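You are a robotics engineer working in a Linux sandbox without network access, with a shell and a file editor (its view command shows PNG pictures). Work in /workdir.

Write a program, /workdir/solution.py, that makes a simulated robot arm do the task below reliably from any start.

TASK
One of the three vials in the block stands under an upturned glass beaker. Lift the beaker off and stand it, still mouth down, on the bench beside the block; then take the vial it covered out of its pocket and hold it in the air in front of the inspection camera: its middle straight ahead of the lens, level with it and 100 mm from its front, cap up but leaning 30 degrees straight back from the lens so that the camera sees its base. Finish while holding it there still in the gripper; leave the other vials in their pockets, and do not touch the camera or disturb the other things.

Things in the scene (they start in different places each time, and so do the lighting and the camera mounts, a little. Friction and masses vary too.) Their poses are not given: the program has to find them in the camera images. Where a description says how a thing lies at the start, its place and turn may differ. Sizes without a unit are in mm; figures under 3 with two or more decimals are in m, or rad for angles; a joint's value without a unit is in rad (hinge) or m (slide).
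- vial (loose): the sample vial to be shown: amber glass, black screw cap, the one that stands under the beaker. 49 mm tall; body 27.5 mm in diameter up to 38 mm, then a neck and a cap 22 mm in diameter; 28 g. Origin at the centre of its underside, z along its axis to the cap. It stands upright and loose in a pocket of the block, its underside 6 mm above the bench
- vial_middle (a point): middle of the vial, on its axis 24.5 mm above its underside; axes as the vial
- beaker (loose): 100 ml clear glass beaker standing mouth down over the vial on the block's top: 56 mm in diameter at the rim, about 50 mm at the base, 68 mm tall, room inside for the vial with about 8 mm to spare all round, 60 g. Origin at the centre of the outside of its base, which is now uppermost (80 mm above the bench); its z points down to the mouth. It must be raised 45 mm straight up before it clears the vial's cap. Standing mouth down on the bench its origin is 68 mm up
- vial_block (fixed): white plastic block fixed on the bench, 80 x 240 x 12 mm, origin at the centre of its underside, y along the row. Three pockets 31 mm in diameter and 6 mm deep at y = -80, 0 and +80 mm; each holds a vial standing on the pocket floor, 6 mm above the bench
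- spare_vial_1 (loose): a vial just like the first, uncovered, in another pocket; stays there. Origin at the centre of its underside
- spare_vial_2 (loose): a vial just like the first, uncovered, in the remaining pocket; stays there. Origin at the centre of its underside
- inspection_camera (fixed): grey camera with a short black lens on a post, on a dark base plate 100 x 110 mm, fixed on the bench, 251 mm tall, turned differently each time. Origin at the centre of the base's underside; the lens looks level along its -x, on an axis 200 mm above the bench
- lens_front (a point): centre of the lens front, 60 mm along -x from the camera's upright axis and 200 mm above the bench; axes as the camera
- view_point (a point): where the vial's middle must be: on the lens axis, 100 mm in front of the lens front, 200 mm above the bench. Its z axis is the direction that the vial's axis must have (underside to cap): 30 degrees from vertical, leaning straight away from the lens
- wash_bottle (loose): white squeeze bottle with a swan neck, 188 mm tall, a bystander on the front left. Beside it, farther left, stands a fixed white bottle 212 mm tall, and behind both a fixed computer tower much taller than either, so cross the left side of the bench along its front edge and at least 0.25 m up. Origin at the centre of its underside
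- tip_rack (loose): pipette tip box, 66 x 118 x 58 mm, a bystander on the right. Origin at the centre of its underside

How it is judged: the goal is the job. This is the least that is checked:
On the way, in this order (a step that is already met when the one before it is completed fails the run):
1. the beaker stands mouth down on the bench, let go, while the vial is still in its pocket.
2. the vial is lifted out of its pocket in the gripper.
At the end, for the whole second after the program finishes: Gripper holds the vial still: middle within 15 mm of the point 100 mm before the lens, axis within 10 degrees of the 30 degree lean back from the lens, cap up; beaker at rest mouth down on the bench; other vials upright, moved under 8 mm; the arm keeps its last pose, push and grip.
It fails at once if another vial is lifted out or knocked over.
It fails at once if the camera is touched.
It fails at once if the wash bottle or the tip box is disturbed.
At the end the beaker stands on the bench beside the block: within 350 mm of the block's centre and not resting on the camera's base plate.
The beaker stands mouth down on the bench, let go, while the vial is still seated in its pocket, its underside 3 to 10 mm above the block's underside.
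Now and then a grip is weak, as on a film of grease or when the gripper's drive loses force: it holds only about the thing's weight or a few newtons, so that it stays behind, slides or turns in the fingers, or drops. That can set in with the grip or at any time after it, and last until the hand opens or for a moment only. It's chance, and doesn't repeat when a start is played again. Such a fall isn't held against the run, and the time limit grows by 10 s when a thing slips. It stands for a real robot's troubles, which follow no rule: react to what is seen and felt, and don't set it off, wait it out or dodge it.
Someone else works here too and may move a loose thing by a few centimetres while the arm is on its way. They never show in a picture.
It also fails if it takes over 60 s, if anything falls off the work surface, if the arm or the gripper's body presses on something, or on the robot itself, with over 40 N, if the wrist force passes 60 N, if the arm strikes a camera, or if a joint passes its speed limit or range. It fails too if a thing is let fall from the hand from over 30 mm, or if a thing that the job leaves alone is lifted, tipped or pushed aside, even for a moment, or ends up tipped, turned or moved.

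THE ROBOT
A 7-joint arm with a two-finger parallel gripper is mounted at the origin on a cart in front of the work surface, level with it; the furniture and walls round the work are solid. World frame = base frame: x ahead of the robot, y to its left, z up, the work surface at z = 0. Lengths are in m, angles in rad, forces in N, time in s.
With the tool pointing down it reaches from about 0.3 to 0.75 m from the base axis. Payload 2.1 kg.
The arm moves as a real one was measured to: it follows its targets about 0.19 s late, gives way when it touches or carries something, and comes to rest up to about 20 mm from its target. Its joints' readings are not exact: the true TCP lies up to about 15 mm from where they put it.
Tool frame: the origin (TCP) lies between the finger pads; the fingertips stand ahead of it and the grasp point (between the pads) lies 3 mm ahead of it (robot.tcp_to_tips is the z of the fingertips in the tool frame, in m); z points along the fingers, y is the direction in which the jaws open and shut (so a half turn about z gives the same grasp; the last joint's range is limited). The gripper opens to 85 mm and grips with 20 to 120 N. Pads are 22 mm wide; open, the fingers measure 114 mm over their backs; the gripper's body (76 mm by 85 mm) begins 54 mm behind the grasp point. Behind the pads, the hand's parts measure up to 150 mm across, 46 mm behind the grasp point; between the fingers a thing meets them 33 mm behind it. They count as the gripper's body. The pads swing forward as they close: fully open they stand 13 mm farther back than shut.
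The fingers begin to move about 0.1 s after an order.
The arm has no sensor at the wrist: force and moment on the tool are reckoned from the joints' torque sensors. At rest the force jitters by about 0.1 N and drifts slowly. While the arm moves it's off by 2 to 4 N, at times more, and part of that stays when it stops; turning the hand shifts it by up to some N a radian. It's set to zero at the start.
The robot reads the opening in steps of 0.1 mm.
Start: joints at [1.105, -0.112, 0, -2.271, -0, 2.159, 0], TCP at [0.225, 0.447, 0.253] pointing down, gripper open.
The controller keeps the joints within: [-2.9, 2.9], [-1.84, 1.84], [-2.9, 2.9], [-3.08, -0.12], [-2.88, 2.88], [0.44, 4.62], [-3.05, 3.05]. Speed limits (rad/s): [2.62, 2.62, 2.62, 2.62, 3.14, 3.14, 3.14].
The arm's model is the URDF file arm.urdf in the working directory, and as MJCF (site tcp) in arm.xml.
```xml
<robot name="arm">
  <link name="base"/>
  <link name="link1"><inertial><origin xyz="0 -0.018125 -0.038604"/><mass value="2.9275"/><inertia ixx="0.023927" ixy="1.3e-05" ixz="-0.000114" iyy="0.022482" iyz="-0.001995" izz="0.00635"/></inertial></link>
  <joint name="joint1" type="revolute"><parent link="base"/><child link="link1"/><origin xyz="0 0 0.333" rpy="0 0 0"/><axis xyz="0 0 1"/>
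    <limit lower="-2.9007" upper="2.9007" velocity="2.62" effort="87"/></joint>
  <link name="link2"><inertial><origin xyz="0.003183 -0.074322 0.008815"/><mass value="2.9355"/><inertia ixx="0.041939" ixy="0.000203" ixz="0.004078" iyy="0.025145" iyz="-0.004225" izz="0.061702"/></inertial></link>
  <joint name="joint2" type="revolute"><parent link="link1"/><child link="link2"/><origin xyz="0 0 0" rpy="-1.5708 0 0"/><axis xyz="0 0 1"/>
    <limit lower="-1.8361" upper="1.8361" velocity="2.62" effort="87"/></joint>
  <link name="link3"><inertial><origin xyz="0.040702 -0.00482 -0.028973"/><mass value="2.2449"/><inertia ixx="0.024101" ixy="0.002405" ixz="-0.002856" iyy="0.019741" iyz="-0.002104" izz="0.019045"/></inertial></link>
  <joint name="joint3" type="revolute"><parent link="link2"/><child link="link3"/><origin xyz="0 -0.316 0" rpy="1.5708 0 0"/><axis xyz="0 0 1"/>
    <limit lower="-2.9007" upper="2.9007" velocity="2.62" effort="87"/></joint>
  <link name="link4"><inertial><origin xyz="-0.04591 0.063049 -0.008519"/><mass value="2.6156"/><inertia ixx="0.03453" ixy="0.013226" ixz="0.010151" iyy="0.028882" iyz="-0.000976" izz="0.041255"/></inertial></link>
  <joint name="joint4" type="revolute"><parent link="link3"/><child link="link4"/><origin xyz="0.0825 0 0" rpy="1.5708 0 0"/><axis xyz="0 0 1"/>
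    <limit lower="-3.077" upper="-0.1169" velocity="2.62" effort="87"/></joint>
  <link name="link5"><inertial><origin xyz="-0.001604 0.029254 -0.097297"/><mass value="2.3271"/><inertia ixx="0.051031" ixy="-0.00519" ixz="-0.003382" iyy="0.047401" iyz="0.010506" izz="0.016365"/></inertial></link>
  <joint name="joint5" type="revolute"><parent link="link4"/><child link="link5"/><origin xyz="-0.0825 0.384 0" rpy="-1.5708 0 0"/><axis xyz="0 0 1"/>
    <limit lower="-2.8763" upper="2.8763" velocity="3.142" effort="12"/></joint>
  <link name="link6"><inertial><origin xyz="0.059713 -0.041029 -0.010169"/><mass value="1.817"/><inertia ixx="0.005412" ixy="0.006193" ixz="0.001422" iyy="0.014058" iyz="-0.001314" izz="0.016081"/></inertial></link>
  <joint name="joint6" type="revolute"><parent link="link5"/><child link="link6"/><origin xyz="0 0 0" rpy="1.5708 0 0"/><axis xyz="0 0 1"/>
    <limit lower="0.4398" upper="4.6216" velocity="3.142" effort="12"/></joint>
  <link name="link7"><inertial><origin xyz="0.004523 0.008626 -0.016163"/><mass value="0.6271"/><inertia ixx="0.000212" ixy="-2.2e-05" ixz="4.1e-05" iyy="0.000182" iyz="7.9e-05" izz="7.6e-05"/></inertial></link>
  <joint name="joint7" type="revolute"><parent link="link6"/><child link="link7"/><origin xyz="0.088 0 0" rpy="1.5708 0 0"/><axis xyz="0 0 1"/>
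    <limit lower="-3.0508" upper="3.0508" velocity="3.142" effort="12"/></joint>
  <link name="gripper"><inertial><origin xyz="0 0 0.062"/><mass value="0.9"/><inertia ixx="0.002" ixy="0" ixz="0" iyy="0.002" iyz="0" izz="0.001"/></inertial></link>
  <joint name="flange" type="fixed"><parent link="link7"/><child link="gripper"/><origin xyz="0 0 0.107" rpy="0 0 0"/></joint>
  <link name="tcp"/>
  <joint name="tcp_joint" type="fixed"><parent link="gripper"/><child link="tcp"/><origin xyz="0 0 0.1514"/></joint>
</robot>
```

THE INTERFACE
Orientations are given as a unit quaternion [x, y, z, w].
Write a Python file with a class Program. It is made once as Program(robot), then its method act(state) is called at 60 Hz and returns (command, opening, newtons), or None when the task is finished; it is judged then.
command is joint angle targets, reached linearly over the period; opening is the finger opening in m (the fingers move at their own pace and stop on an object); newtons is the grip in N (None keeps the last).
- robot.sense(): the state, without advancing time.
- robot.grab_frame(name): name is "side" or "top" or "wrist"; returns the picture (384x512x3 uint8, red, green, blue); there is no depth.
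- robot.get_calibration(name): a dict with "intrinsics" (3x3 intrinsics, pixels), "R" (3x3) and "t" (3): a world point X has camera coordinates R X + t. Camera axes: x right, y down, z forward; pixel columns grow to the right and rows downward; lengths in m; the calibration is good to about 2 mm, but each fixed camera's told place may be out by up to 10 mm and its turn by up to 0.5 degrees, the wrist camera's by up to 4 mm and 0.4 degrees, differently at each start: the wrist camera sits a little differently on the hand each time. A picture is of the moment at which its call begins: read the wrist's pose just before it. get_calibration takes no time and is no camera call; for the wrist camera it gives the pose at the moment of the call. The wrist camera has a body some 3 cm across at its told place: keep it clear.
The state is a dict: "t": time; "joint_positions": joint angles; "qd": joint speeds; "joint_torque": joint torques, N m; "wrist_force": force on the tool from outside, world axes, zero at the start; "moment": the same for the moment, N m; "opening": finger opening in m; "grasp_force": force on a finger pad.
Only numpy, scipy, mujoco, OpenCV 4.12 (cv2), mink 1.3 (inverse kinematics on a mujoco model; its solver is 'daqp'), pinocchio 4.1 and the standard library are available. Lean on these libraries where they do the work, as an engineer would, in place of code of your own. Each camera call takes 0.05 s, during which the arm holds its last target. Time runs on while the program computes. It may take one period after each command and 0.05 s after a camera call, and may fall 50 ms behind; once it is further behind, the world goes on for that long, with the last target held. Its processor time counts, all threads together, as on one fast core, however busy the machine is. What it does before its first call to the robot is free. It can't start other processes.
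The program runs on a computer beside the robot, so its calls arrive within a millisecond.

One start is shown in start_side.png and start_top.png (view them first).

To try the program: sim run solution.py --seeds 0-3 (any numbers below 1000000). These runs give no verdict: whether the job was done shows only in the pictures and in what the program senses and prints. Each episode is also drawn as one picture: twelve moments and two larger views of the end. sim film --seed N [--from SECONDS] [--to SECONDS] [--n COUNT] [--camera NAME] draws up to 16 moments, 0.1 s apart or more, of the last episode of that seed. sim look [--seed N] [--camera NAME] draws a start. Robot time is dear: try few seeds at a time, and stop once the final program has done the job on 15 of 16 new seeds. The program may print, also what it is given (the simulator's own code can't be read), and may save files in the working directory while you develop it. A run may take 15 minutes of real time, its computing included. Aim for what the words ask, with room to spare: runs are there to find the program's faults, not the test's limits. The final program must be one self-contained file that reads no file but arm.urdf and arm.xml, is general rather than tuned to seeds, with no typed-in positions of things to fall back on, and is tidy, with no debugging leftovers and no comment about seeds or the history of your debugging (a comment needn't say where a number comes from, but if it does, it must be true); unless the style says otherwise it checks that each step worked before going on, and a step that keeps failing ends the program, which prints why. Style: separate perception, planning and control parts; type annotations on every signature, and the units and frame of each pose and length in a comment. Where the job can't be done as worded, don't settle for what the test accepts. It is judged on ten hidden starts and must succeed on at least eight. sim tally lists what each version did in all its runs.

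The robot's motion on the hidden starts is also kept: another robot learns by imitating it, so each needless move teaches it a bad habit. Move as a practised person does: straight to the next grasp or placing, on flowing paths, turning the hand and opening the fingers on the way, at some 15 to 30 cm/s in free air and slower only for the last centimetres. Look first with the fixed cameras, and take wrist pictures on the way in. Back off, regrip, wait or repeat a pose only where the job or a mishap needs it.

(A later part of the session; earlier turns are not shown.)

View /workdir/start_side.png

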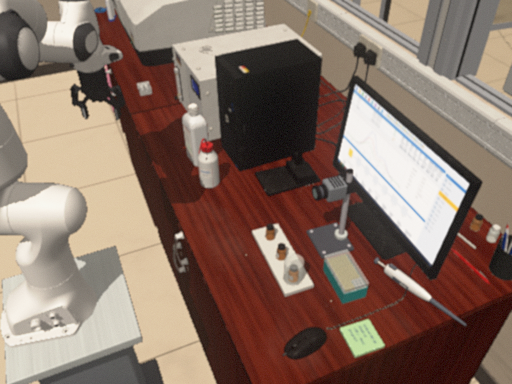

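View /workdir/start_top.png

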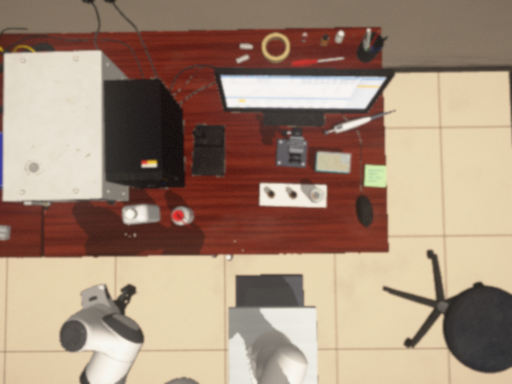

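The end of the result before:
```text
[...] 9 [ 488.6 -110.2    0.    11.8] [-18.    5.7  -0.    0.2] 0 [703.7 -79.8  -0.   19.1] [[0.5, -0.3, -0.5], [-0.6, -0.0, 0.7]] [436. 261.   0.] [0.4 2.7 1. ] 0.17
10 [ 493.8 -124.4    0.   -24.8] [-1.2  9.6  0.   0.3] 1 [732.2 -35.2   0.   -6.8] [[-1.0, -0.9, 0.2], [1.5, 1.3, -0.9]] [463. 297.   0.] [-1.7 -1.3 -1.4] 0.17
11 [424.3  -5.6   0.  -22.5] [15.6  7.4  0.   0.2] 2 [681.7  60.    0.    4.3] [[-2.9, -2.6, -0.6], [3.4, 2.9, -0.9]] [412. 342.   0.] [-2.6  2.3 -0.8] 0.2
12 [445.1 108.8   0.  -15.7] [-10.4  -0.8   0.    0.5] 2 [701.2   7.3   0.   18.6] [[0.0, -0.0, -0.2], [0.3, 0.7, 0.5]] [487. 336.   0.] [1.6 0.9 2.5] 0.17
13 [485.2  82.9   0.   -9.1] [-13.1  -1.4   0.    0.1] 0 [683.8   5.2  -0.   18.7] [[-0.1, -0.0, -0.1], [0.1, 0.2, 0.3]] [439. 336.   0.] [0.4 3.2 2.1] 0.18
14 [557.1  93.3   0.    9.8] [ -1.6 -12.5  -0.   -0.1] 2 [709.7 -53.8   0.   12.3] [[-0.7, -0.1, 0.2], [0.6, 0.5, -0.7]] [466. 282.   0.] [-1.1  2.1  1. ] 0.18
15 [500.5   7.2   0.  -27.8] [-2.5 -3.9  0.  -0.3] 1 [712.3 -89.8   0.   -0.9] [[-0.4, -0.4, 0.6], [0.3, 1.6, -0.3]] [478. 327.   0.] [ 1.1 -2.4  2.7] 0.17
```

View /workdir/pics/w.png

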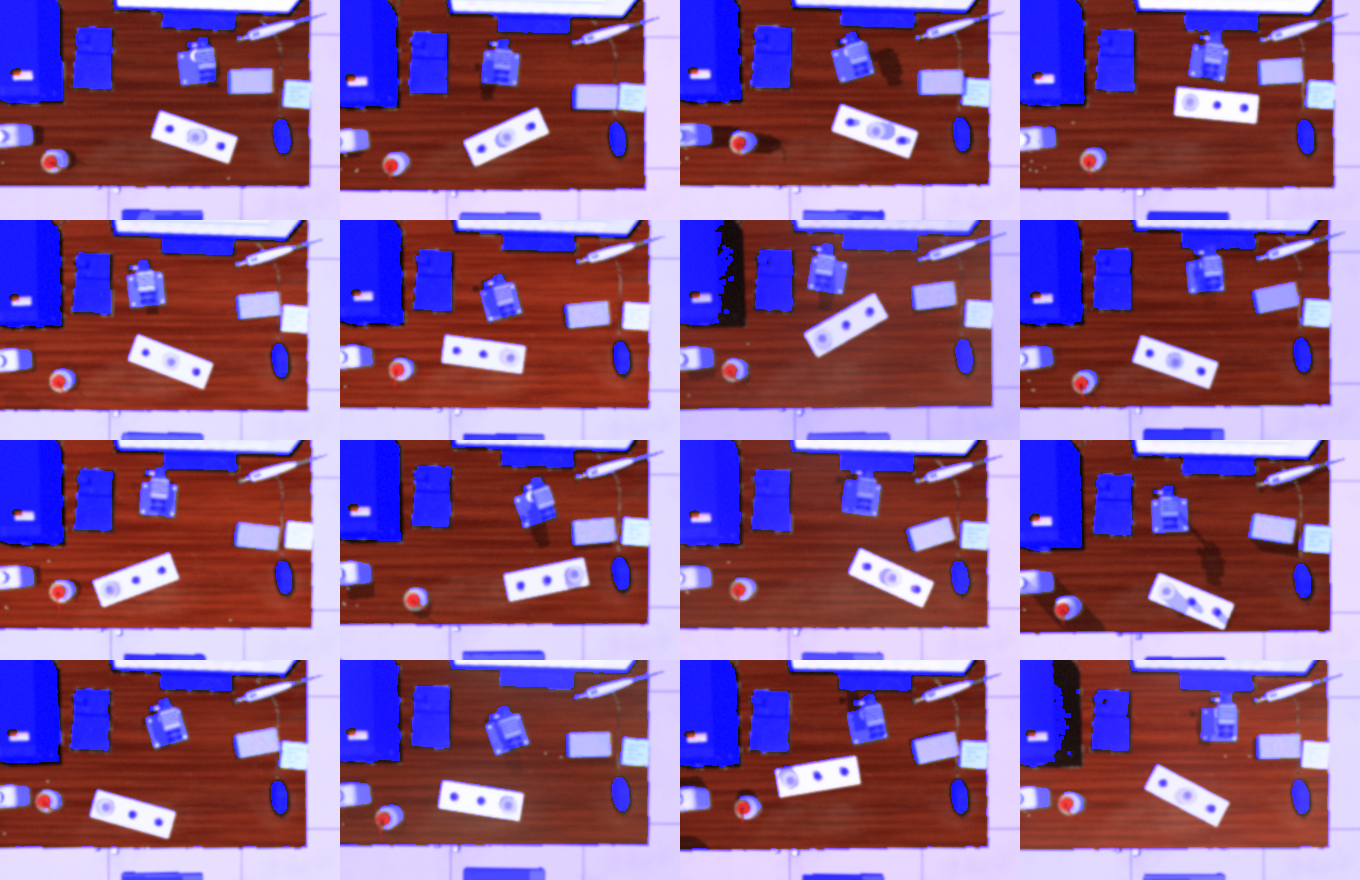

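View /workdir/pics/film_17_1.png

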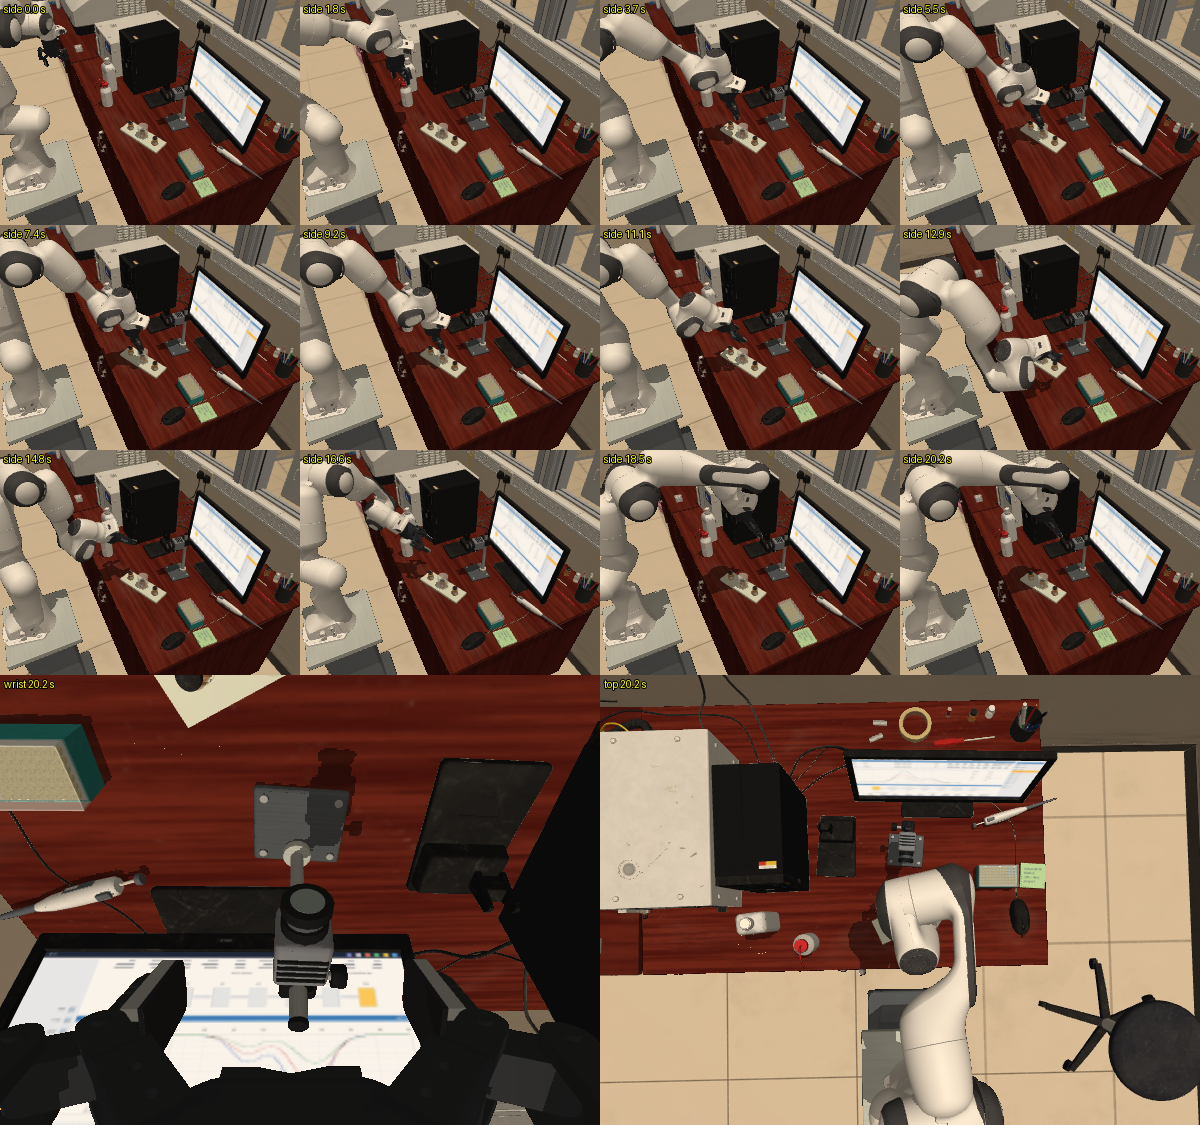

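```bash
cd /workdir; python - <<'E'
s=open('src/b_see.py').read()
s=s.replace('''    crossing = ((red[:, 4:-5] <= 0) & (red[:, 5:-4] > 0) & (red[:, :-9] < 0) & (red[:, 9:] > 0)
                & (colours''','''    inner, outer = red[:, :-9], red[:, 9:]
    level = (inner + outer) / 2
    crossing = ((red[:, 4:-5] <= level) & (red[:, 5:-4] > level) & (inner < 6) & (outer > np.maximum(inner + 10, 0))
                & (colours''')
s=s.replace("top.bench_map(0.0)) > 0)","top.bench_map(0.0)) > 6)")
s=s.replace('''    return Pose.level(x[:3], x[3]) if np.sum(np.abs(misfit(x)) < 1.0) >= 36 else None
''','''    matched = np.vstack([points for points, _, _ in edges])[np.abs(misfit(x)) < 1.0]
    per_direction = np.isclose(np.abs(matched[:, :2]), size[:2] / 2).sum(axis=0)
    return Pose.level(x[:3], x[3]) if per_direction.min() >= 14 else None
''')
open('src/b_see.py','w').write(s)
E
cat > src/c_things.py <<'E'
@dataclass(frozen=True)
class Thing:
    """A round thing to be handled; lengths in m."""

    name: str
    height: float
    radius: float  # at its widest
    width: float  # where the pads hold it
    hold: float  # from its middle up its axis to the TCP
    opening: float  # of the fingers on the way to it and from it


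VIAL = Thing("vial", 0.049, 0.01375, 0.0275, 0.010, 0.052)
BEAKER = Thing("beaker", 0.068, 0.028, 0.050, 0.016, 0.076)


E
cat > src/d_plan.py <<'E'
# ---------------------------------------------------------------------------------------------------
# Planning
# ---------------------------------------------------------------------------------------------------

PERIOD = 1.0 / 60.0  # s
FREE_SPEED = 0.28  # m/s
NEAR_SPEED = 0.05  # m/s, at the very start and end of a move
ACCELERATION = 0.9  # m/s^2
JOINT_SPEED = 1.1  # rad/s
MARGIN = 0.012  # m: the clearance wanted round every obstacle


class Kinematics:
    """The arm's model; joint angles in rad, TCP poses in m in the world."""

    def __init__(self) -> None:
        self.model = mujoco.MjModel.from_xml_path("arm.xml")
        self.data = mujoco.MjData(self.model)
        self.lower, self.upper = self.model.jnt_range.T + [[0.08], [-0.08]]
        self.configuration = mink.Configuration(self.model)
        self.reach = mink.FrameTask("tcp", "site", 1.0, [0.3, 0.3, 0.05], lm_damping=1.0)
        self.posture = mink.PostureTask(self.model, np.array([12, 4, 16, 4, 8, 4, 4]) * 1e-3)
        self.limits = [mink.ConfigurationLimit(self.model, min_distance_from_limits=0.12)]

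    def forward(self, q: Array) -> Pose:
        self.data.qpos[:] = q
        mujoco.mj_kinematics(self.model, self.data)
        return Pose(self.data.site_xpos[0].copy(), self.data.site_xmat[0].reshape(3, 3).copy())

    def dynamics(self, q: Array, acceleration: Array) -> tuple[Array, Array]:
        """The TCP's Jacobian (world axes) and the torques (N m) that give a joint acceleration (rad/s^2)."""
        self.data.qpos[:] = q
        mujoco.mj_fwdPosition(self.model, self.data)
        jacobian, torque = np.zeros((6, 7)), np.zeros(7)
        mujoco.mj_jacSite(self.model, self.data, jacobian[:3], jacobian[3:], 0)
        mujoco.mj_mulM(self.model, self.data, torque, acceleration)
        return jacobian, torque

    def refine(self, pose: Pose, near: Array) -> Array:
        """The joint angles closest to near that put the TCP at pose."""
        self.reach.set_target(mink.SE3.from_rotation_and_translation(mink.SO3.from_matrix(pose.R), pose.p))
        self.posture.set_target(near)
        self.configuration.update(np.clip(near, self.lower, self.upper))
        for _ in range(30):
            step = mink.solve_ik(self.configuration, [self.reach, self.posture], 1.0, "daqp", limits=self.limits)
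            self.configuration.integrate_inplace(step, 1.0)
            if np.abs(step).max() < 0.01:
                break
        return self.configuration.q

    def inverse(self, pose: Pose) -> Array | None:
        """Elbow-up joint angles that put the TCP at pose, or None if it is out of reach."""
        bearing = np.arctan2(pose.p[1], pose.p[0])
        roll = (bearing - pose.yaw + np.pi) % (2 * np.pi) - np.pi
        q = self.refine(pose, self.refine(pose, np.array([bearing, 0.1, 0.0, -2.4, 0.0, 2.6, roll])))
        reached = self.forward(q)
        turn = Rotation.from_matrix(reached.R.T @ pose.R).magnitude()
        return q if distance(reached.p, pose.p) < 0.002 and turn < 0.03 else None


@dataclass
class Scene:
    """What is known of the bench; m, world."""

    block: Pose
    stand: Pose
    bottle: Array  # foot of the wash bottle
    covered: int  # index of the pocket of the vial to be shown
    free: Array  # bench map of the distance to anything that is not bare wood
    clutter: Array  # bench map of the distance to the low bystanders
    placements: dict[Thing, Placement]
    shift: Array = field(default_factory=lambda: np.zeros(3))  # from the bench maps to the world

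    @property
    def bench_height(self) -> float:
        return float(self.block.p[2])

    def anchor(self, block: Pose) -> None:
        """Shift everything along with a better pose of the block."""
        step = block.p - self.block.p
        self.block, self.bottle, self.shift = block, self.bottle + step, self.shift + step
        self.stand = Pose(self.stand.p + step, self.stand.R)
        self.placements = {thing: Placement(at.middle + step, at.axis) for thing, at in self.placements.items()}

    def seated_vials(self) -> Array:
        """The middle of a vial in each of the pockets."""
        return self.block.apply(POCKET_FLOORS + UP * VIAL.height / 2)

    def capsules(self, handled: Thing) -> tuple[Array, Array, Array]:
        """Ends, other ends and radii of the obstacles, those that must never be touched with room added."""
        rods = [(*self.stand.apply(np.array([[-0.048, 0.0, 0.2], [0.04, 0.0, 0.2]])), 0.045),
                (*self.stand.apply(np.array([[0.035, 0.0, 0.0], [0.035, 0.0, 0.24]])), 0.030),
                (self.bottle, self.bottle + 0.13 * UP, 0.050),
                (self.bottle + 0.15 * UP, self.bottle + 0.16 * UP, 0.065)]
        rods += [(middle - 0.02 * UP, middle + 0.016 * UP, VIAL.radius)
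                 for middle in np.delete(self.seated_vials(), self.covered, axis=0)]
        rods += [(at.middle - 0.02 * at.axis, at.middle + 0.016 * at.axis, 1.1 * thing.radius)
                 for thing, at in self.placements.items() if thing is not handled]
        return tuple(np.array(column) for column in zip(*rods))

    def crowding(self, handled: Thing, spheres: Array, positions: Array, rotations: Array) -> Array:
        """By how much (m) the spheres (tool frame) fall short of their clearance, for each pose of the TCP."""
        centres = positions[..., None, :] + spheres[:, :3] @ np.swapaxes(rotations, -1, -2)
        heights = centres[..., 2] - self.bench_height
        gaps = [heights + MARGIN,
                np.hypot(map_values(self.clutter, centres - self.shift), np.maximum(heights - 0.06, 0.0))]
        for start, end, radius in zip(*self.capsules(handled)):
            share = np.clip((centres - start) @ (end - start) / np.sum((end - start) ** 2), 0.0, 1.0)
            gaps.append(np.linalg.norm(centres - start - share[..., None] * (end - start), axis=-1) - radius)
        return np.maximum(MARGIN + spheres[:, 3] - np.array(gaps), 0.0).max(axis=-1).sum(axis=0)


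def hand_spheres(opening: float) -> Array:
    """Spheres (x, y, z, radius; m, tool frame) round the hand, the wrist camera and the last link."""
    half = opening / 2
    finger = np.array([[0, half + 0.004, 0.008, 0.011], [0, half + 0.008, -0.014, 0.013],
                       [0, 0.040 + 0.4 * half, -0.046, 0.019], [0, 0.045, -0.075, 0.021]])
    body = [[0, 0, -0.085, 0.046], [0, 0, -0.125, 0.046], [0, 0, -0.175, 0.050], [0, 0, -0.215, 0.055],
            [0, 0, -0.265, 0.065], [0.045, 0.045, -0.176, 0.034], [-0.067, 0, -0.121, 0.026]]
    return np.vstack([finger, finger * [1, -1, 1, 1], body])


def load_spheres(thing: Thing, held: Placement) -> Array:
    """Spheres (m, tool frame) round the hand and a thing that it holds at held (tool frame)."""
    ends = held.middle + np.outer([-1, 1], held.axis) * (thing.height / 2 - thing.radius)
    return np.vstack([hand_spheres(thing.opening), np.c_[ends, [thing.radius] * 2]])


def frames_about(axis: Array, heading: float) -> Array:
    """Hand orientations that point down an axis (world), spun round it from level jaws and a heading (rad)."""
    jaws = np.cross(axis, UP) if angle(axis, UP) > 0.01 else np.array([np.sin(heading), -np.cos(heading), 0.0])
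    x = unit(np.cross(jaws, -axis))
    spins = Rotation.from_rotvec(np.outer(np.radians(np.arange(-180, 180, 15)), UP)).as_matrix()
    return np.c_[x, np.cross(-axis, x), -axis] @ spins


def awkwardness(rotations: Array, heading: float) -> Array:
    """Cost, comparable with crowding (m), of leaning the hand and of turning it from a heading (rad, world)."""
    turn = np.arctan2(rotations[..., 1, 0], rotations[..., 0, 0]) - heading
    lean = np.arccos(np.clip(-rotations[..., 2, 2], -1.0, 1.0))
    return 0.004 * np.abs((turn + np.pi) % (2 * np.pi) - np.pi) + 0.012 * lean + 0.004 * lean ** 2


@dataclass(frozen=True)
class Trajectory:
    """A move sampled every PERIOD."""

    q: Array  # joint angles, rad
    travelled: Array  # along the TCP's path, m


class Planner:
    """Chooses poses for the hand and the paths between them; joint angles in rad, lengths in m, world."""

    def __init__(self, kinematics: Kinematics, scene: Scene) -> None:
        self.kinematics, self.scene = kinematics, scene

    def cheapest(self, positions: Array, rotations: Array, costs: Array, purpose: str) -> Array:
        """Joint angles of the TCP pose of least cost that is within reach."""
        for i in np.argsort(costs)[:12]:
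            q = self.kinematics.inverse(Pose(positions[i], rotations[i]))
            if q is not None and costs[i] < 0.08:
                return q
        raise Failure(f"no clear pose within reach to {purpose}")

    def shaft_crowding(self, thing: Thing, spheres: Array, positions: Array, rotations: Array) -> Array:
        """The worst crowding (m) on the way straight down to each pose of the TCP."""
        return np.max([self.scene.crowding(thing, spheres, positions + rise * UP, rotations)
                       for rise in (0.0, 0.035, 0.07)], axis=0)

    def grasp(self, thing: Thing, heading: float) -> Array:
        """Joint angles for taking a thing, as nearly from its top and with the heading (rad) as room allows."""
        at = self.scene.placements[thing]
        lean = angle(at.axis, UP)
        slants = np.radians([0, 8, 16, 24]) if lean < 0.01 else lean * np.array([-0.7, -0.6, -0.5, 0, 0.5, 0.6, 0.7])
        frames = frames_about(at.axis, heading)
        rotations = (frames[:, None] @ Rotation.from_rotvec(np.outer(slants, [0, 1, 0])).as_matrix()).reshape(-1, 3, 3)
        slants = np.abs(np.tile(slants, len(frames)))
        towards_palm = (thing.height / 2 - thing.hold) * np.cos(slants) + thing.width / 2 * np.sin(slants)
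        positions = at.middle + thing.hold * at.axis - rotations[:, :, 2] * np.maximum(towards_palm - 0.023, 0)[:, None]
        positions[:, 2] = np.maximum(positions[:, 2], self.scene.bench_height + 0.026)
        costs = (self.shaft_crowding(thing, hand_spheres(thing.opening), positions, rotations)
                 + awkwardness(rotations, heading) + 0.02 * slants + 0.1 * np.abs(rotations[:, 2, 1]))
        return self.cheapest(positions, rotations, costs, f"take the {thing.name}")

    def deliveries(self, held: Placement, goal: Placement, heading: float) -> tuple[Array, Array]:
        """TCP positions and orientations that bring a thing from held (tool frame) to goal (world)."""
        to_palm = Rotation.align_vectors([-UP], [held.axis])[0].as_matrix()
        rotations = frames_about(goal.axis, heading) @ to_palm
        return goal.middle - rotations @ held.middle, rotations

    def parking(self, thing: Thing, held: Placement, tool: Pose) -> Array:
        """Joint angles for standing a thing at held (tool frame) on bare wood close to the TCP's pose."""
        scene = self.scene
        cells = np.argwhere(scene.free[::4, ::4] > thing.radius + 0.012) * 4
        if not len(cells):
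            raise Failure(f"no room on the bench for the {thing.name}")
        spots = np.c_[cell_centres(cells), np.full(len(cells), thing.height / 2)] + scene.shift
        detours = (0.1 * np.linalg.norm(spots[:, :2] - tool.p[:2], axis=1)
                   + 0.5 * np.maximum(thing.radius + 0.028 - scene.free[tuple(cells.T)], 0.0)
                   + 0.2 * np.maximum(0.17 - np.linalg.norm(spots - scene.stand.p, axis=1), 0.0))
        best = np.argsort(detours)[:48:3]
        offsets, rotations = self.deliveries(held, Placement(np.zeros(3), UP), tool.yaw)
        handy = np.argsort(awkwardness(rotations, tool.yaw))[:7]
        positions = (spots[best, None] + offsets[handy]).reshape(-1, 3)
        rotations = np.tile(rotations[handy], (len(best), 1, 1))
        costs = (self.shaft_crowding(thing, load_spheres(thing, held), positions, rotations)
                 + awkwardness(rotations, tool.yaw) + np.repeat(detours[best], len(handy)))
        return self.cheapest(positions, rotations, costs, f"put the {thing.name} down")

    def showing(self, held: Placement) -> Array:
        """Joint angles for showing the vial at held (tool frame), the wrist camera facing the stand."""
        stand = self.scene.stand
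        positions, rotations = self.deliveries(held, Placement(VIEW_POINT, VIEW_AXIS).moved(stand), stand.yaw)
        costs = (self.scene.crowding(VIAL, load_spheres(VIAL, held), positions, rotations)
                 + awkwardness(rotations, stand.yaw))
        return self.cheapest(positions, rotations, costs, "show the vial")

    def aligned(self, q: Array, held: Placement, goal: Placement) -> Array:
        """The least change to joint angles that brings a thing from held (tool frame) to goal (world)."""
        rotation = self.kinematics.forward(q).R
        rotation = Rotation.align_vectors([goal.axis], [rotation @ held.axis])[0].as_matrix() @ rotation
        return self.kinematics.refine(Pose(goal.middle - rotation @ held.middle, rotation), q)

    def route(self, start: Array, goal: Array, lift: float, drop: float, thing: Thing, spheres: Array,
              via: Array | None = None) -> Trajectory:
        """Straight up by lift, over in an arc, drawn towards via if given, and straight down by drop.

        The hand turns on the arc, which is raised until the spheres (tool frame) pass clear on it.
        """
        first, last = self.kinematics.forward(start), self.kinematics.forward(goal)
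        along = np.linspace(0.0, 1.0, 13)
        blend = along ** 2 * (3 - 2 * along)
        postures = start + np.outer(blend, goal - start)
        rotations = np.array([self.kinematics.forward(q).R for q in postures])
        span = distance(first.p[:2], last.p[:2])
        options = []
        for extra in (0.0, 0.02, 0.05, 0.09, 0.14):
            a, b = first.p + (lift + extra * (lift > 0)) * UP, last.p + (drop + extra * (drop > 0)) * UP
            bulge = min(0.3 * span, 0.04)
            leave = a + max(bulge, 0.5 * (b - a)[2]) * UP if lift > 0 else a + (b - a) * [0.3, 0.3, 0] + extra * UP
            arrive = b + max(bulge, 0.8 * (a - b)[2]) * UP if drop > 0 else b + (a - b) * [0.3, 0.3, 0.2] + extra * UP
            controls = np.array([a, leave if via is None else via, arrive, b])
            arc = BPoly(controls[:, None], [0.0, 1.0])(along)
            crowding = self.scene.crowding(thing, spheres, arc, rotations).max()
            options.append((crowding + 0.1 * extra, arc))
            if crowding < 0.002:
                break
        arc = min(options, key=lambda option: option[0])[1]
        knots = [(Pose(p, R), q) for p, R, q in zip(arc, rotations, postures)]
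        rise = [(Pose(p, first.R), start) for p in self.straight(first.p, arc[0])[:-1]]
        fall = [(Pose(p, last.R), goal) for p in self.straight(arc[-1], last.p)[1:]]
        return self.timed(rise + knots + fall)

    def line(self, start: Array, step: Array) -> Trajectory:
        """A straight move of the TCP by step (m, world)."""
        first = self.kinematics.forward(start)
        return self.timed([(Pose(p, first.R), start) for p in np.linspace(first.p, first.p + step, 5)])

    @staticmethod
    def straight(a: Array, b: Array) -> Array:
        """Closely spaced points from a to b (m, world)."""
        return np.linspace(a, b, 1 + int(np.ceil(distance(a, b) / 0.015)))

    def timed(self, knots: Sequence[tuple[Pose, Array]]) -> Trajectory:
        """Time a path through TCP poses, each with the joint angles to stay near, within the speed limits."""
        joints, bend = [], np.zeros(7)
        for pose, posture in knots:
            joints.append(self.kinematics.refine(pose, posture + bend))
            bend = joints[-1] - posture
        points = np.c_[[pose.p for pose, _ in knots], joints]
        chords = np.linalg.norm(np.diff(points, axis=0) * np.repeat([1.0, 0.03], [3, 7]), axis=1) + 1e-6
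        stations = np.r_[0.0, np.cumsum(chords)]
        curve = CubicSpline(stations, points)
        s, ds = np.linspace(0.0, stations[-1], 200, retstep=True)
        slope = curve(s, 1)
        speed = np.min([np.full(len(s), FREE_SPEED), NEAR_SPEED + 5.0 * s, NEAR_SPEED + 3.0 * s[::-1],
                        JOINT_SPEED / (np.abs(slope[:, 3:]).max(axis=1) + 1e-6),
                        np.sqrt(ACCELERATION / (np.linalg.norm(curve(s, 2)[:, :3], axis=1) + 1e-6))], axis=0)
        speed[[0, -1]] = 0.0
        speed = np.sqrt((speed ** 2 + 2 * ACCELERATION * np.abs(s - s[:, None])).min(axis=1))
        times = np.r_[0.0, np.cumsum(2 * ds / (speed[1:] + speed[:-1]))]
        progress = np.interp(np.arange(-6 * PERIOD, times[-1] + 7 * PERIOD, PERIOD), times, s)
        progress = uniform_filter1d(progress, 11, mode="nearest")
        return Trajectory(curve(progress)[:, 3:], progress)


E
cat > src/e_ctl.py <<'E'
# ---------------------------------------------------------------------------------------------------
# Control
# ---------------------------------------------------------------------------------------------------

JOINT_STIFFNESS = np.diag([50.0, 38.0, 62.0, 31.0, 44.0, 31.0, 12.5])  # N m/rad
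TOOL_STIFFNESS = np.diag([310.0] * 3 + [11.0] * 3)  # N/m and N m/rad
JOINT_DAMPING = np.diag([4.6, 6.8, 5.7, 5.7, 3.4, 2.3, 1.1])  # N m s/rad
TOOL_DAMPING = np.diag([23.0] * 3 + [1.2] * 3)  # N s/m and N m s/rad
JOINT_FRICTION = np.array([1.0, 0.9, 0.65, 0.7, 0.65, 0.55, 0.45])  # N m
LAG = 0.10  # s by which the joints still trail the reference with the feed-forward
CAMERA_TIME = 0.05  # s for which a camera call holds the arm's target
GRIP = 40.0  # N


class Arm:
    """Makes the soft, lagging arm follow trajectories: feed-forward of its dynamics and a PI loop."""

    def __init__(self, kinematics: Kinematics, state: State) -> None:
        self.kinematics, self.state = kinematics, state
        self.opening = float(state["opening"])  # m, as ordered
        self.reference = np.array(state["joint_positions"])  # rad
        self.history = deque([(state["t"], self.reference)], maxlen=12)  # s and rad
        self.integral, self.sliding = np.zeros(7), np.zeros(7)  # rad, and each joint's direction of travel
        self.touching = False  # in contact the integral is held, lest it wind up
        self.follow(Trajectory(np.tile(self.reference, (2, 1)), np.zeros(2)))

    def follow(self, trajectory: Trajectory) -> None:
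        velocity = np.gradient(trajectory.q, PERIOD, axis=0)
        acceleration = uniform_filter1d(np.gradient(velocity, PERIOD, axis=0), 5, axis=0)
        velocity[-1] = acceleration[-1] = 0.0
        self.table, self.marks = np.stack([trajectory.q, velocity, acceleration], axis=1), trajectory.travelled
        self.index, self.pace, self.braking = 0.0, 1.0, False
        self.goal = trajectory.q[-1]  # rad; may be amended on the way
        self.amendment, self.amendment_rate = np.zeros(7), np.zeros(7)  # rad and rad/s

    @property
    def time(self) -> float:
        return self.state["t"]

    @property
    def tool(self) -> Pose:
        """Pose of the TCP by the joint readings, m, world."""
        return self.kinematics.forward(self.state["joint_positions"])

    @property
    def travelled(self) -> float:
        """Length (m) of the path behind the reference."""
        return float(self.marks[int(self.index)])

    @property
    def remaining(self) -> float:
        """Length (m) of the path ahead of the reference."""
        return float(self.marks[-1]) - self.travelled

    @property
    def moving(self) -> bool:
        amending = np.abs(self.goal - self.table[-1, 0] - self.amendment).max() > 0.002
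        return self.pace > 0.0 and (self.index < len(self.table) - 1 or amending)

    def command(self, lead: float = 0.0) -> Command:
        """The command for this period; lead (s) aims ahead, for a target that will be held longer."""
        dt = min(self.time - self.history[-1][0], PERIOD + CAMERA_TIME) if self.index > 0 else PERIOD
        self.pace = max(self.pace - self.braking * dt / 0.15, 0.0)
        self.index = min(self.index + self.pace * dt / PERIOD, len(self.table) - 1)
        row = min(int(self.index), len(self.table) - 2)
        q, velocity, acceleration = self.table[row] + (self.index - row) * (self.table[row + 1] - self.table[row])
        for _ in range(max(round(dt / PERIOD), 1)):
            missing = self.goal - self.table[-1, 0] - self.amendment
            self.amendment_rate += PERIOD * (81.0 * missing - 16.0 * self.amendment_rate)
            self.amendment += PERIOD * self.amendment_rate
        self.reference, velocity = q + self.amendment, self.pace * velocity + self.amendment_rate
        self.history.append((self.time, self.reference))

        times, references = zip(*self.history)
        due = np.array([np.interp(self.time - LAG, times, joint) for joint in np.transpose(references)])
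        error = due - self.state["joint_positions"]
        if not self.touching:
            self.integral = np.clip(self.integral + 3.0 * dt * error, -0.06, 0.06)
        self.sliding += (np.sign(velocity) - self.sliding) * np.minimum(np.abs(velocity) * dt / 0.001, 0.3)
        jacobian, torque = self.kinematics.dynamics(self.reference, self.pace ** 2 * acceleration)
        torque += (JOINT_DAMPING + jacobian.T @ TOOL_DAMPING @ jacobian) @ velocity + JOINT_FRICTION * self.sliding
        pull = np.linalg.solve(JOINT_STIFFNESS + jacobian.T @ TOOL_STIFFNESS @ jacobian, torque)
        target = self.reference + lead * velocity + pull + 0.4 * error + self.integral
        return np.clip(target, self.kinematics.lower, self.kinematics.upper), self.opening, GRIP

    def run(self, seconds: float, until: Callable[[], bool] = lambda: False) -> Steps:
        """Carry on for a time (s) or until a condition holds; returns whether it did."""
        end = self.time + seconds
        while not until():
            if self.time >= end:
                return False
            yield self.command()
        return True

    def halt(self) -> Steps:
        """Brake along the path."""
        self.braking = True
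        yield from self.run(0.3, lambda: not self.moving)


E
sed -i 's/^from collections.abc/from collections import deque\nfrom collections.abc/' src/a_head.py
cat > src/f_task.py <<'E'
def find_clutter(free, block, stand, bottle):
    points = np.dstack([cell_centres(np.dstack(np.indices(MAP_SHAPE))), np.zeros(MAP_SHAPE)])
    clear = (free > 0) | (np.linalg.norm(points - bottle, axis=2) < 0.06)
    for pose, size in ((block, BLOCK_SIZE), (stand, PLATE_SIZE)):
        clear |= (np.abs(pose.inverse().apply(points)) < size / 2 + 0.015).all(axis=2)
    clear[:np.argmax((free > 0).mean(axis=1) > 0.5) + 2] = True
    return CELL * cv2.distanceTransform(clear.astype(np.uint8), cv2.DIST_L2, 5)

class Program:
    def __init__(self, robot):
        cv2.setNumThreads(1)
        self.robot=robot; self.kinematics=Kinematics(); self.arm=None; self.steps=self.job()
    def act(self,state):
        if self.arm is None: self.arm=Arm(self.kinematics,state)
        self.arm.state=state
        return next(self.steps,None)
    def picture(self,name):
        return make_view(self.robot.get_calibration(name), self.robot.grab_frame(name))
    def look(self):
        yield self.arm.command(CAMERA_TIME/2)
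        return self.picture('wrist').moved(Pose(self.arm.tool.R@self.mount,np.eye(3)))
    def pick(self,thing,lift,drop,via=None):
        arm,scene,pl=self.arm,self.scene,self.planner
        q=pl.grasp(thing,scene.stand.yaw); held=scene.placements[thing].moved(self.kinematics.forward(q).inverse())
        arm.follow(pl.route(arm.reference,q,lift,drop,thing,hand_spheres(thing.opening),via)); arm.touching=False
        for mark in (.24,.15,.09,.04):
            if arm.remaining<mark: continue
            yield from arm.run(9,lambda:arm.remaining<mark)
            if arm.travelled>lift: arm.opening=thing.opening
            v=yield from self.look()
            b=fit_box([v],scene.block,BLOCK_SIZE,50,(30,10,4,2) if not scene.shift.any() else (8,4,2),.02)
            print(thing.name,mark,b and (b.p*1e3).round(1))
            if b: scene.anchor(b); arm.goal=pl.aligned(arm.goal,held,scene.placements[thing])
        yield from arm.run(9,lambda:not arm.moving)
        print('arr',((arm.tool.p-self.kinematics.forward(arm.goal).p)*1e3).round(1))
        arm.opening=0.
        yield from arm.run(.2); arm.touching=True
        yield from arm.run(1,lambda:arm.state['grasp_force']>25)
        yield from self.look()
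        return scene.placements[thing].moved(arm.tool.inverse())
    def carry(self):
        arm=self.arm; arm.touching=False
        while arm.moving:
            yield from arm.run(.25,lambda:not arm.moving)
            yield from self.look()
    def job(self):
        arm=self.arm
        self.mount=mount_error(self.picture('wrist'),arm.tool,arm.state['opening'])
        top=self.picture('top'); block=find_block(top); k=find_covered_pocket(top,block); side=self.picture('side')
        side=side.moved(block@fit_box([side],block,BLOCK_SIZE,60,(12,5,2),1e-5).inverse())
        stand=find_stand([top,side]); free=find_free_bench(top); bottle=find_wash_bottle(top); f=block.apply(POCKET_FLOORS[k])
        self.scene=scene=Scene(block,stand,bottle,k,free,find_clutter(free,block,stand,bottle),{BEAKER:Placement(f+.04*UP,UP)})
        self.planner=pl=Planner(self.kinematics,scene)
        held=yield from self.pick(BEAKER,0,.06,np.array([.34,bottle[1]-.08,.31]))
        scene.placements[VIAL]=Placement(scene.seated_vials()[k],UP)
        arm.follow(pl.route(arm.reference,pl.parking(BEAKER,held,arm.tool),.05,.04,BEAKER,load_spheres(BEAKER,held)))
        yield from self.carry()
        yield from arm.run(.1); arm.touching=True
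        scene.placements[BEAKER]=held.moved(arm.tool); arm.opening=BEAKER.opening
        yield from arm.run(1,lambda:arm.state['opening']>.064)
        held=yield from self.pick(VIAL,.045,.045)
        arm.follow(pl.route(arm.reference,pl.showing(held),.04,0,VIAL,load_spheres(VIAL,held)))
        yield from self.carry()
        yield from arm.run(.3)
        v=yield from self.look(); s=fit_box([v],scene.stand,PLATE_SIZE,10,(10,5,3,2),.01)
        print('stand',s and ((s.apply(VIEW_POINT)-scene.stand.apply(VIEW_POINT))*1e3).round(1))
E
cat > dev/rec.py <<'E'


import pickle as _pk, time as _tm
class _Tap:
    def __init__(s,r): s.r=r; s.fr=[]; s.tcp_to_tips=.022
    def get_calibration(s,n): return s.r.get_calibration(n)
    def sense(s): return s.r.sense()
    def grab_frame(s,n):
        st=s.r.sense();c=s.r.get_calibration(n);im=s.r.grab_frame(n);s.fr.append((n,st,c,im));return im
_P=Program
class Program(_P):
    def __init__(s,r): s._tap=_Tap(r);s._log=[];super().__init__(s._tap)
    def act(s,st):
        try: c=super().act(st)
        except Exception:
            import traceback;print(traceback.format_exc());c=None
        if c is None or st['t']>58:
            for n in('wrist','side','top'): s._tap.grab_frame(n)
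            fn='data/rec_%d.pkl'%_tm.time_ns();_pk.dump((s._log,s._tap.fr),open(fn,'wb'));print(fn);return None
        s._log.append((st,c,getattr(s,'job_',s).arm.reference.copy()));return c
E
cat > dev/go.sh <<'E'
cd /workdir; cat src/*.py > solution.py; cat solution.py dev/rec.py > dev/recorded.py
sim run dev/recorded.py --seeds $1 > o.txt; python - <<'F'
import re,os
t=open('o.txt').read()
for b in re.split(r'(?m)^(?=seed \d+:)',t):
    m=re.search(r'seed (\d+):.*?(data/rec_\d+.pkl)',b,re.S)
    if m: os.rename(m[2],f'data/r{m[1]}.pkl')
print(re.sub(r' +data/rec.*\n|  printed:\n|\(forces smoothed.*?\)','',t))
F
E
cat > dev/show.py <<'E'
import sys,pickle;sys.path.insert(0,'.')
from solution import *
from plot import *
kin=Kinematics()
def load(s): return pickle.load(open(f'data/r{s}.pkl','rb'))
if __name__=='__main__':
    log,fr=load(sys.argv[1]);t=np.array([l[0]['t'] for l in log]);G=lambda k:np.array([l[0][k] for l in log])
    p=np.array([kin.forward(q).p for q in G('joint_positions')]);r=np.array([kin.forward(l[2]).p for l in log]);r=np.array([np.interp(t-.1,t,a) for a in r.T]).T
    plot([('pos',t,p),('err',t,1e3*(p-r)),('speed',t,np.linalg.norm(np.gradient(p,t,axis=0),axis=1)),('F',t,G('wrist_force')),('open,grip',t,np.c_[G('opening')*1e3,G('grasp_force')]),('qd',t,G('qd'))],'pics/p.png',H=180)
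    a,b=map(float,sys.argv[2:4]) if len(sys.argv)>2 else (.5,99)
    sheet([cv2.putText(f[3][:,56:456].copy(),'%.2f o%.1f f%.0f'%(f[1]['t'],f[1]['opening']*1e3,f[1]['grasp_force']),(5,20),0,.6,(0,255,0),2) for f in fr if a<f[1]['t']<b][:25],'pics/w.png',5)
E
bash dev/go.sh 1; python dev/show.py 1
```

View /workdir/pics/w.png

View /workdir/pics/p.png

```text
seed 1: ran (11.42 s, 0.18 s of it while the program computed)
  peaks : {'wrist_N': 5.7, 'joint_speed': 0.44}
    beaker 0.24 [516.1 -10.    5.3]
    beaker 0.15 [513.1 -11.9   8.9]
    beaker 0.09 [512.2 -12.9   6.9]
    beaker 0.04 [511.9 -12.2   6.1]
    arr [-1.7 -2.1  0.3]
    vial 0.24 None
    vial 0.15 [510.8 -11.8   6.7]
    vial 0.09 [511.6 -12.    6.1]
    vial 0.04 [511.7 -11.6   6. ]
    arr [0.8 0.1 0.8]
    stand [2.8 4.1 2.5]
seed 1 drawn, picture: /workdir/pics/film_18_1.png
1 run
```

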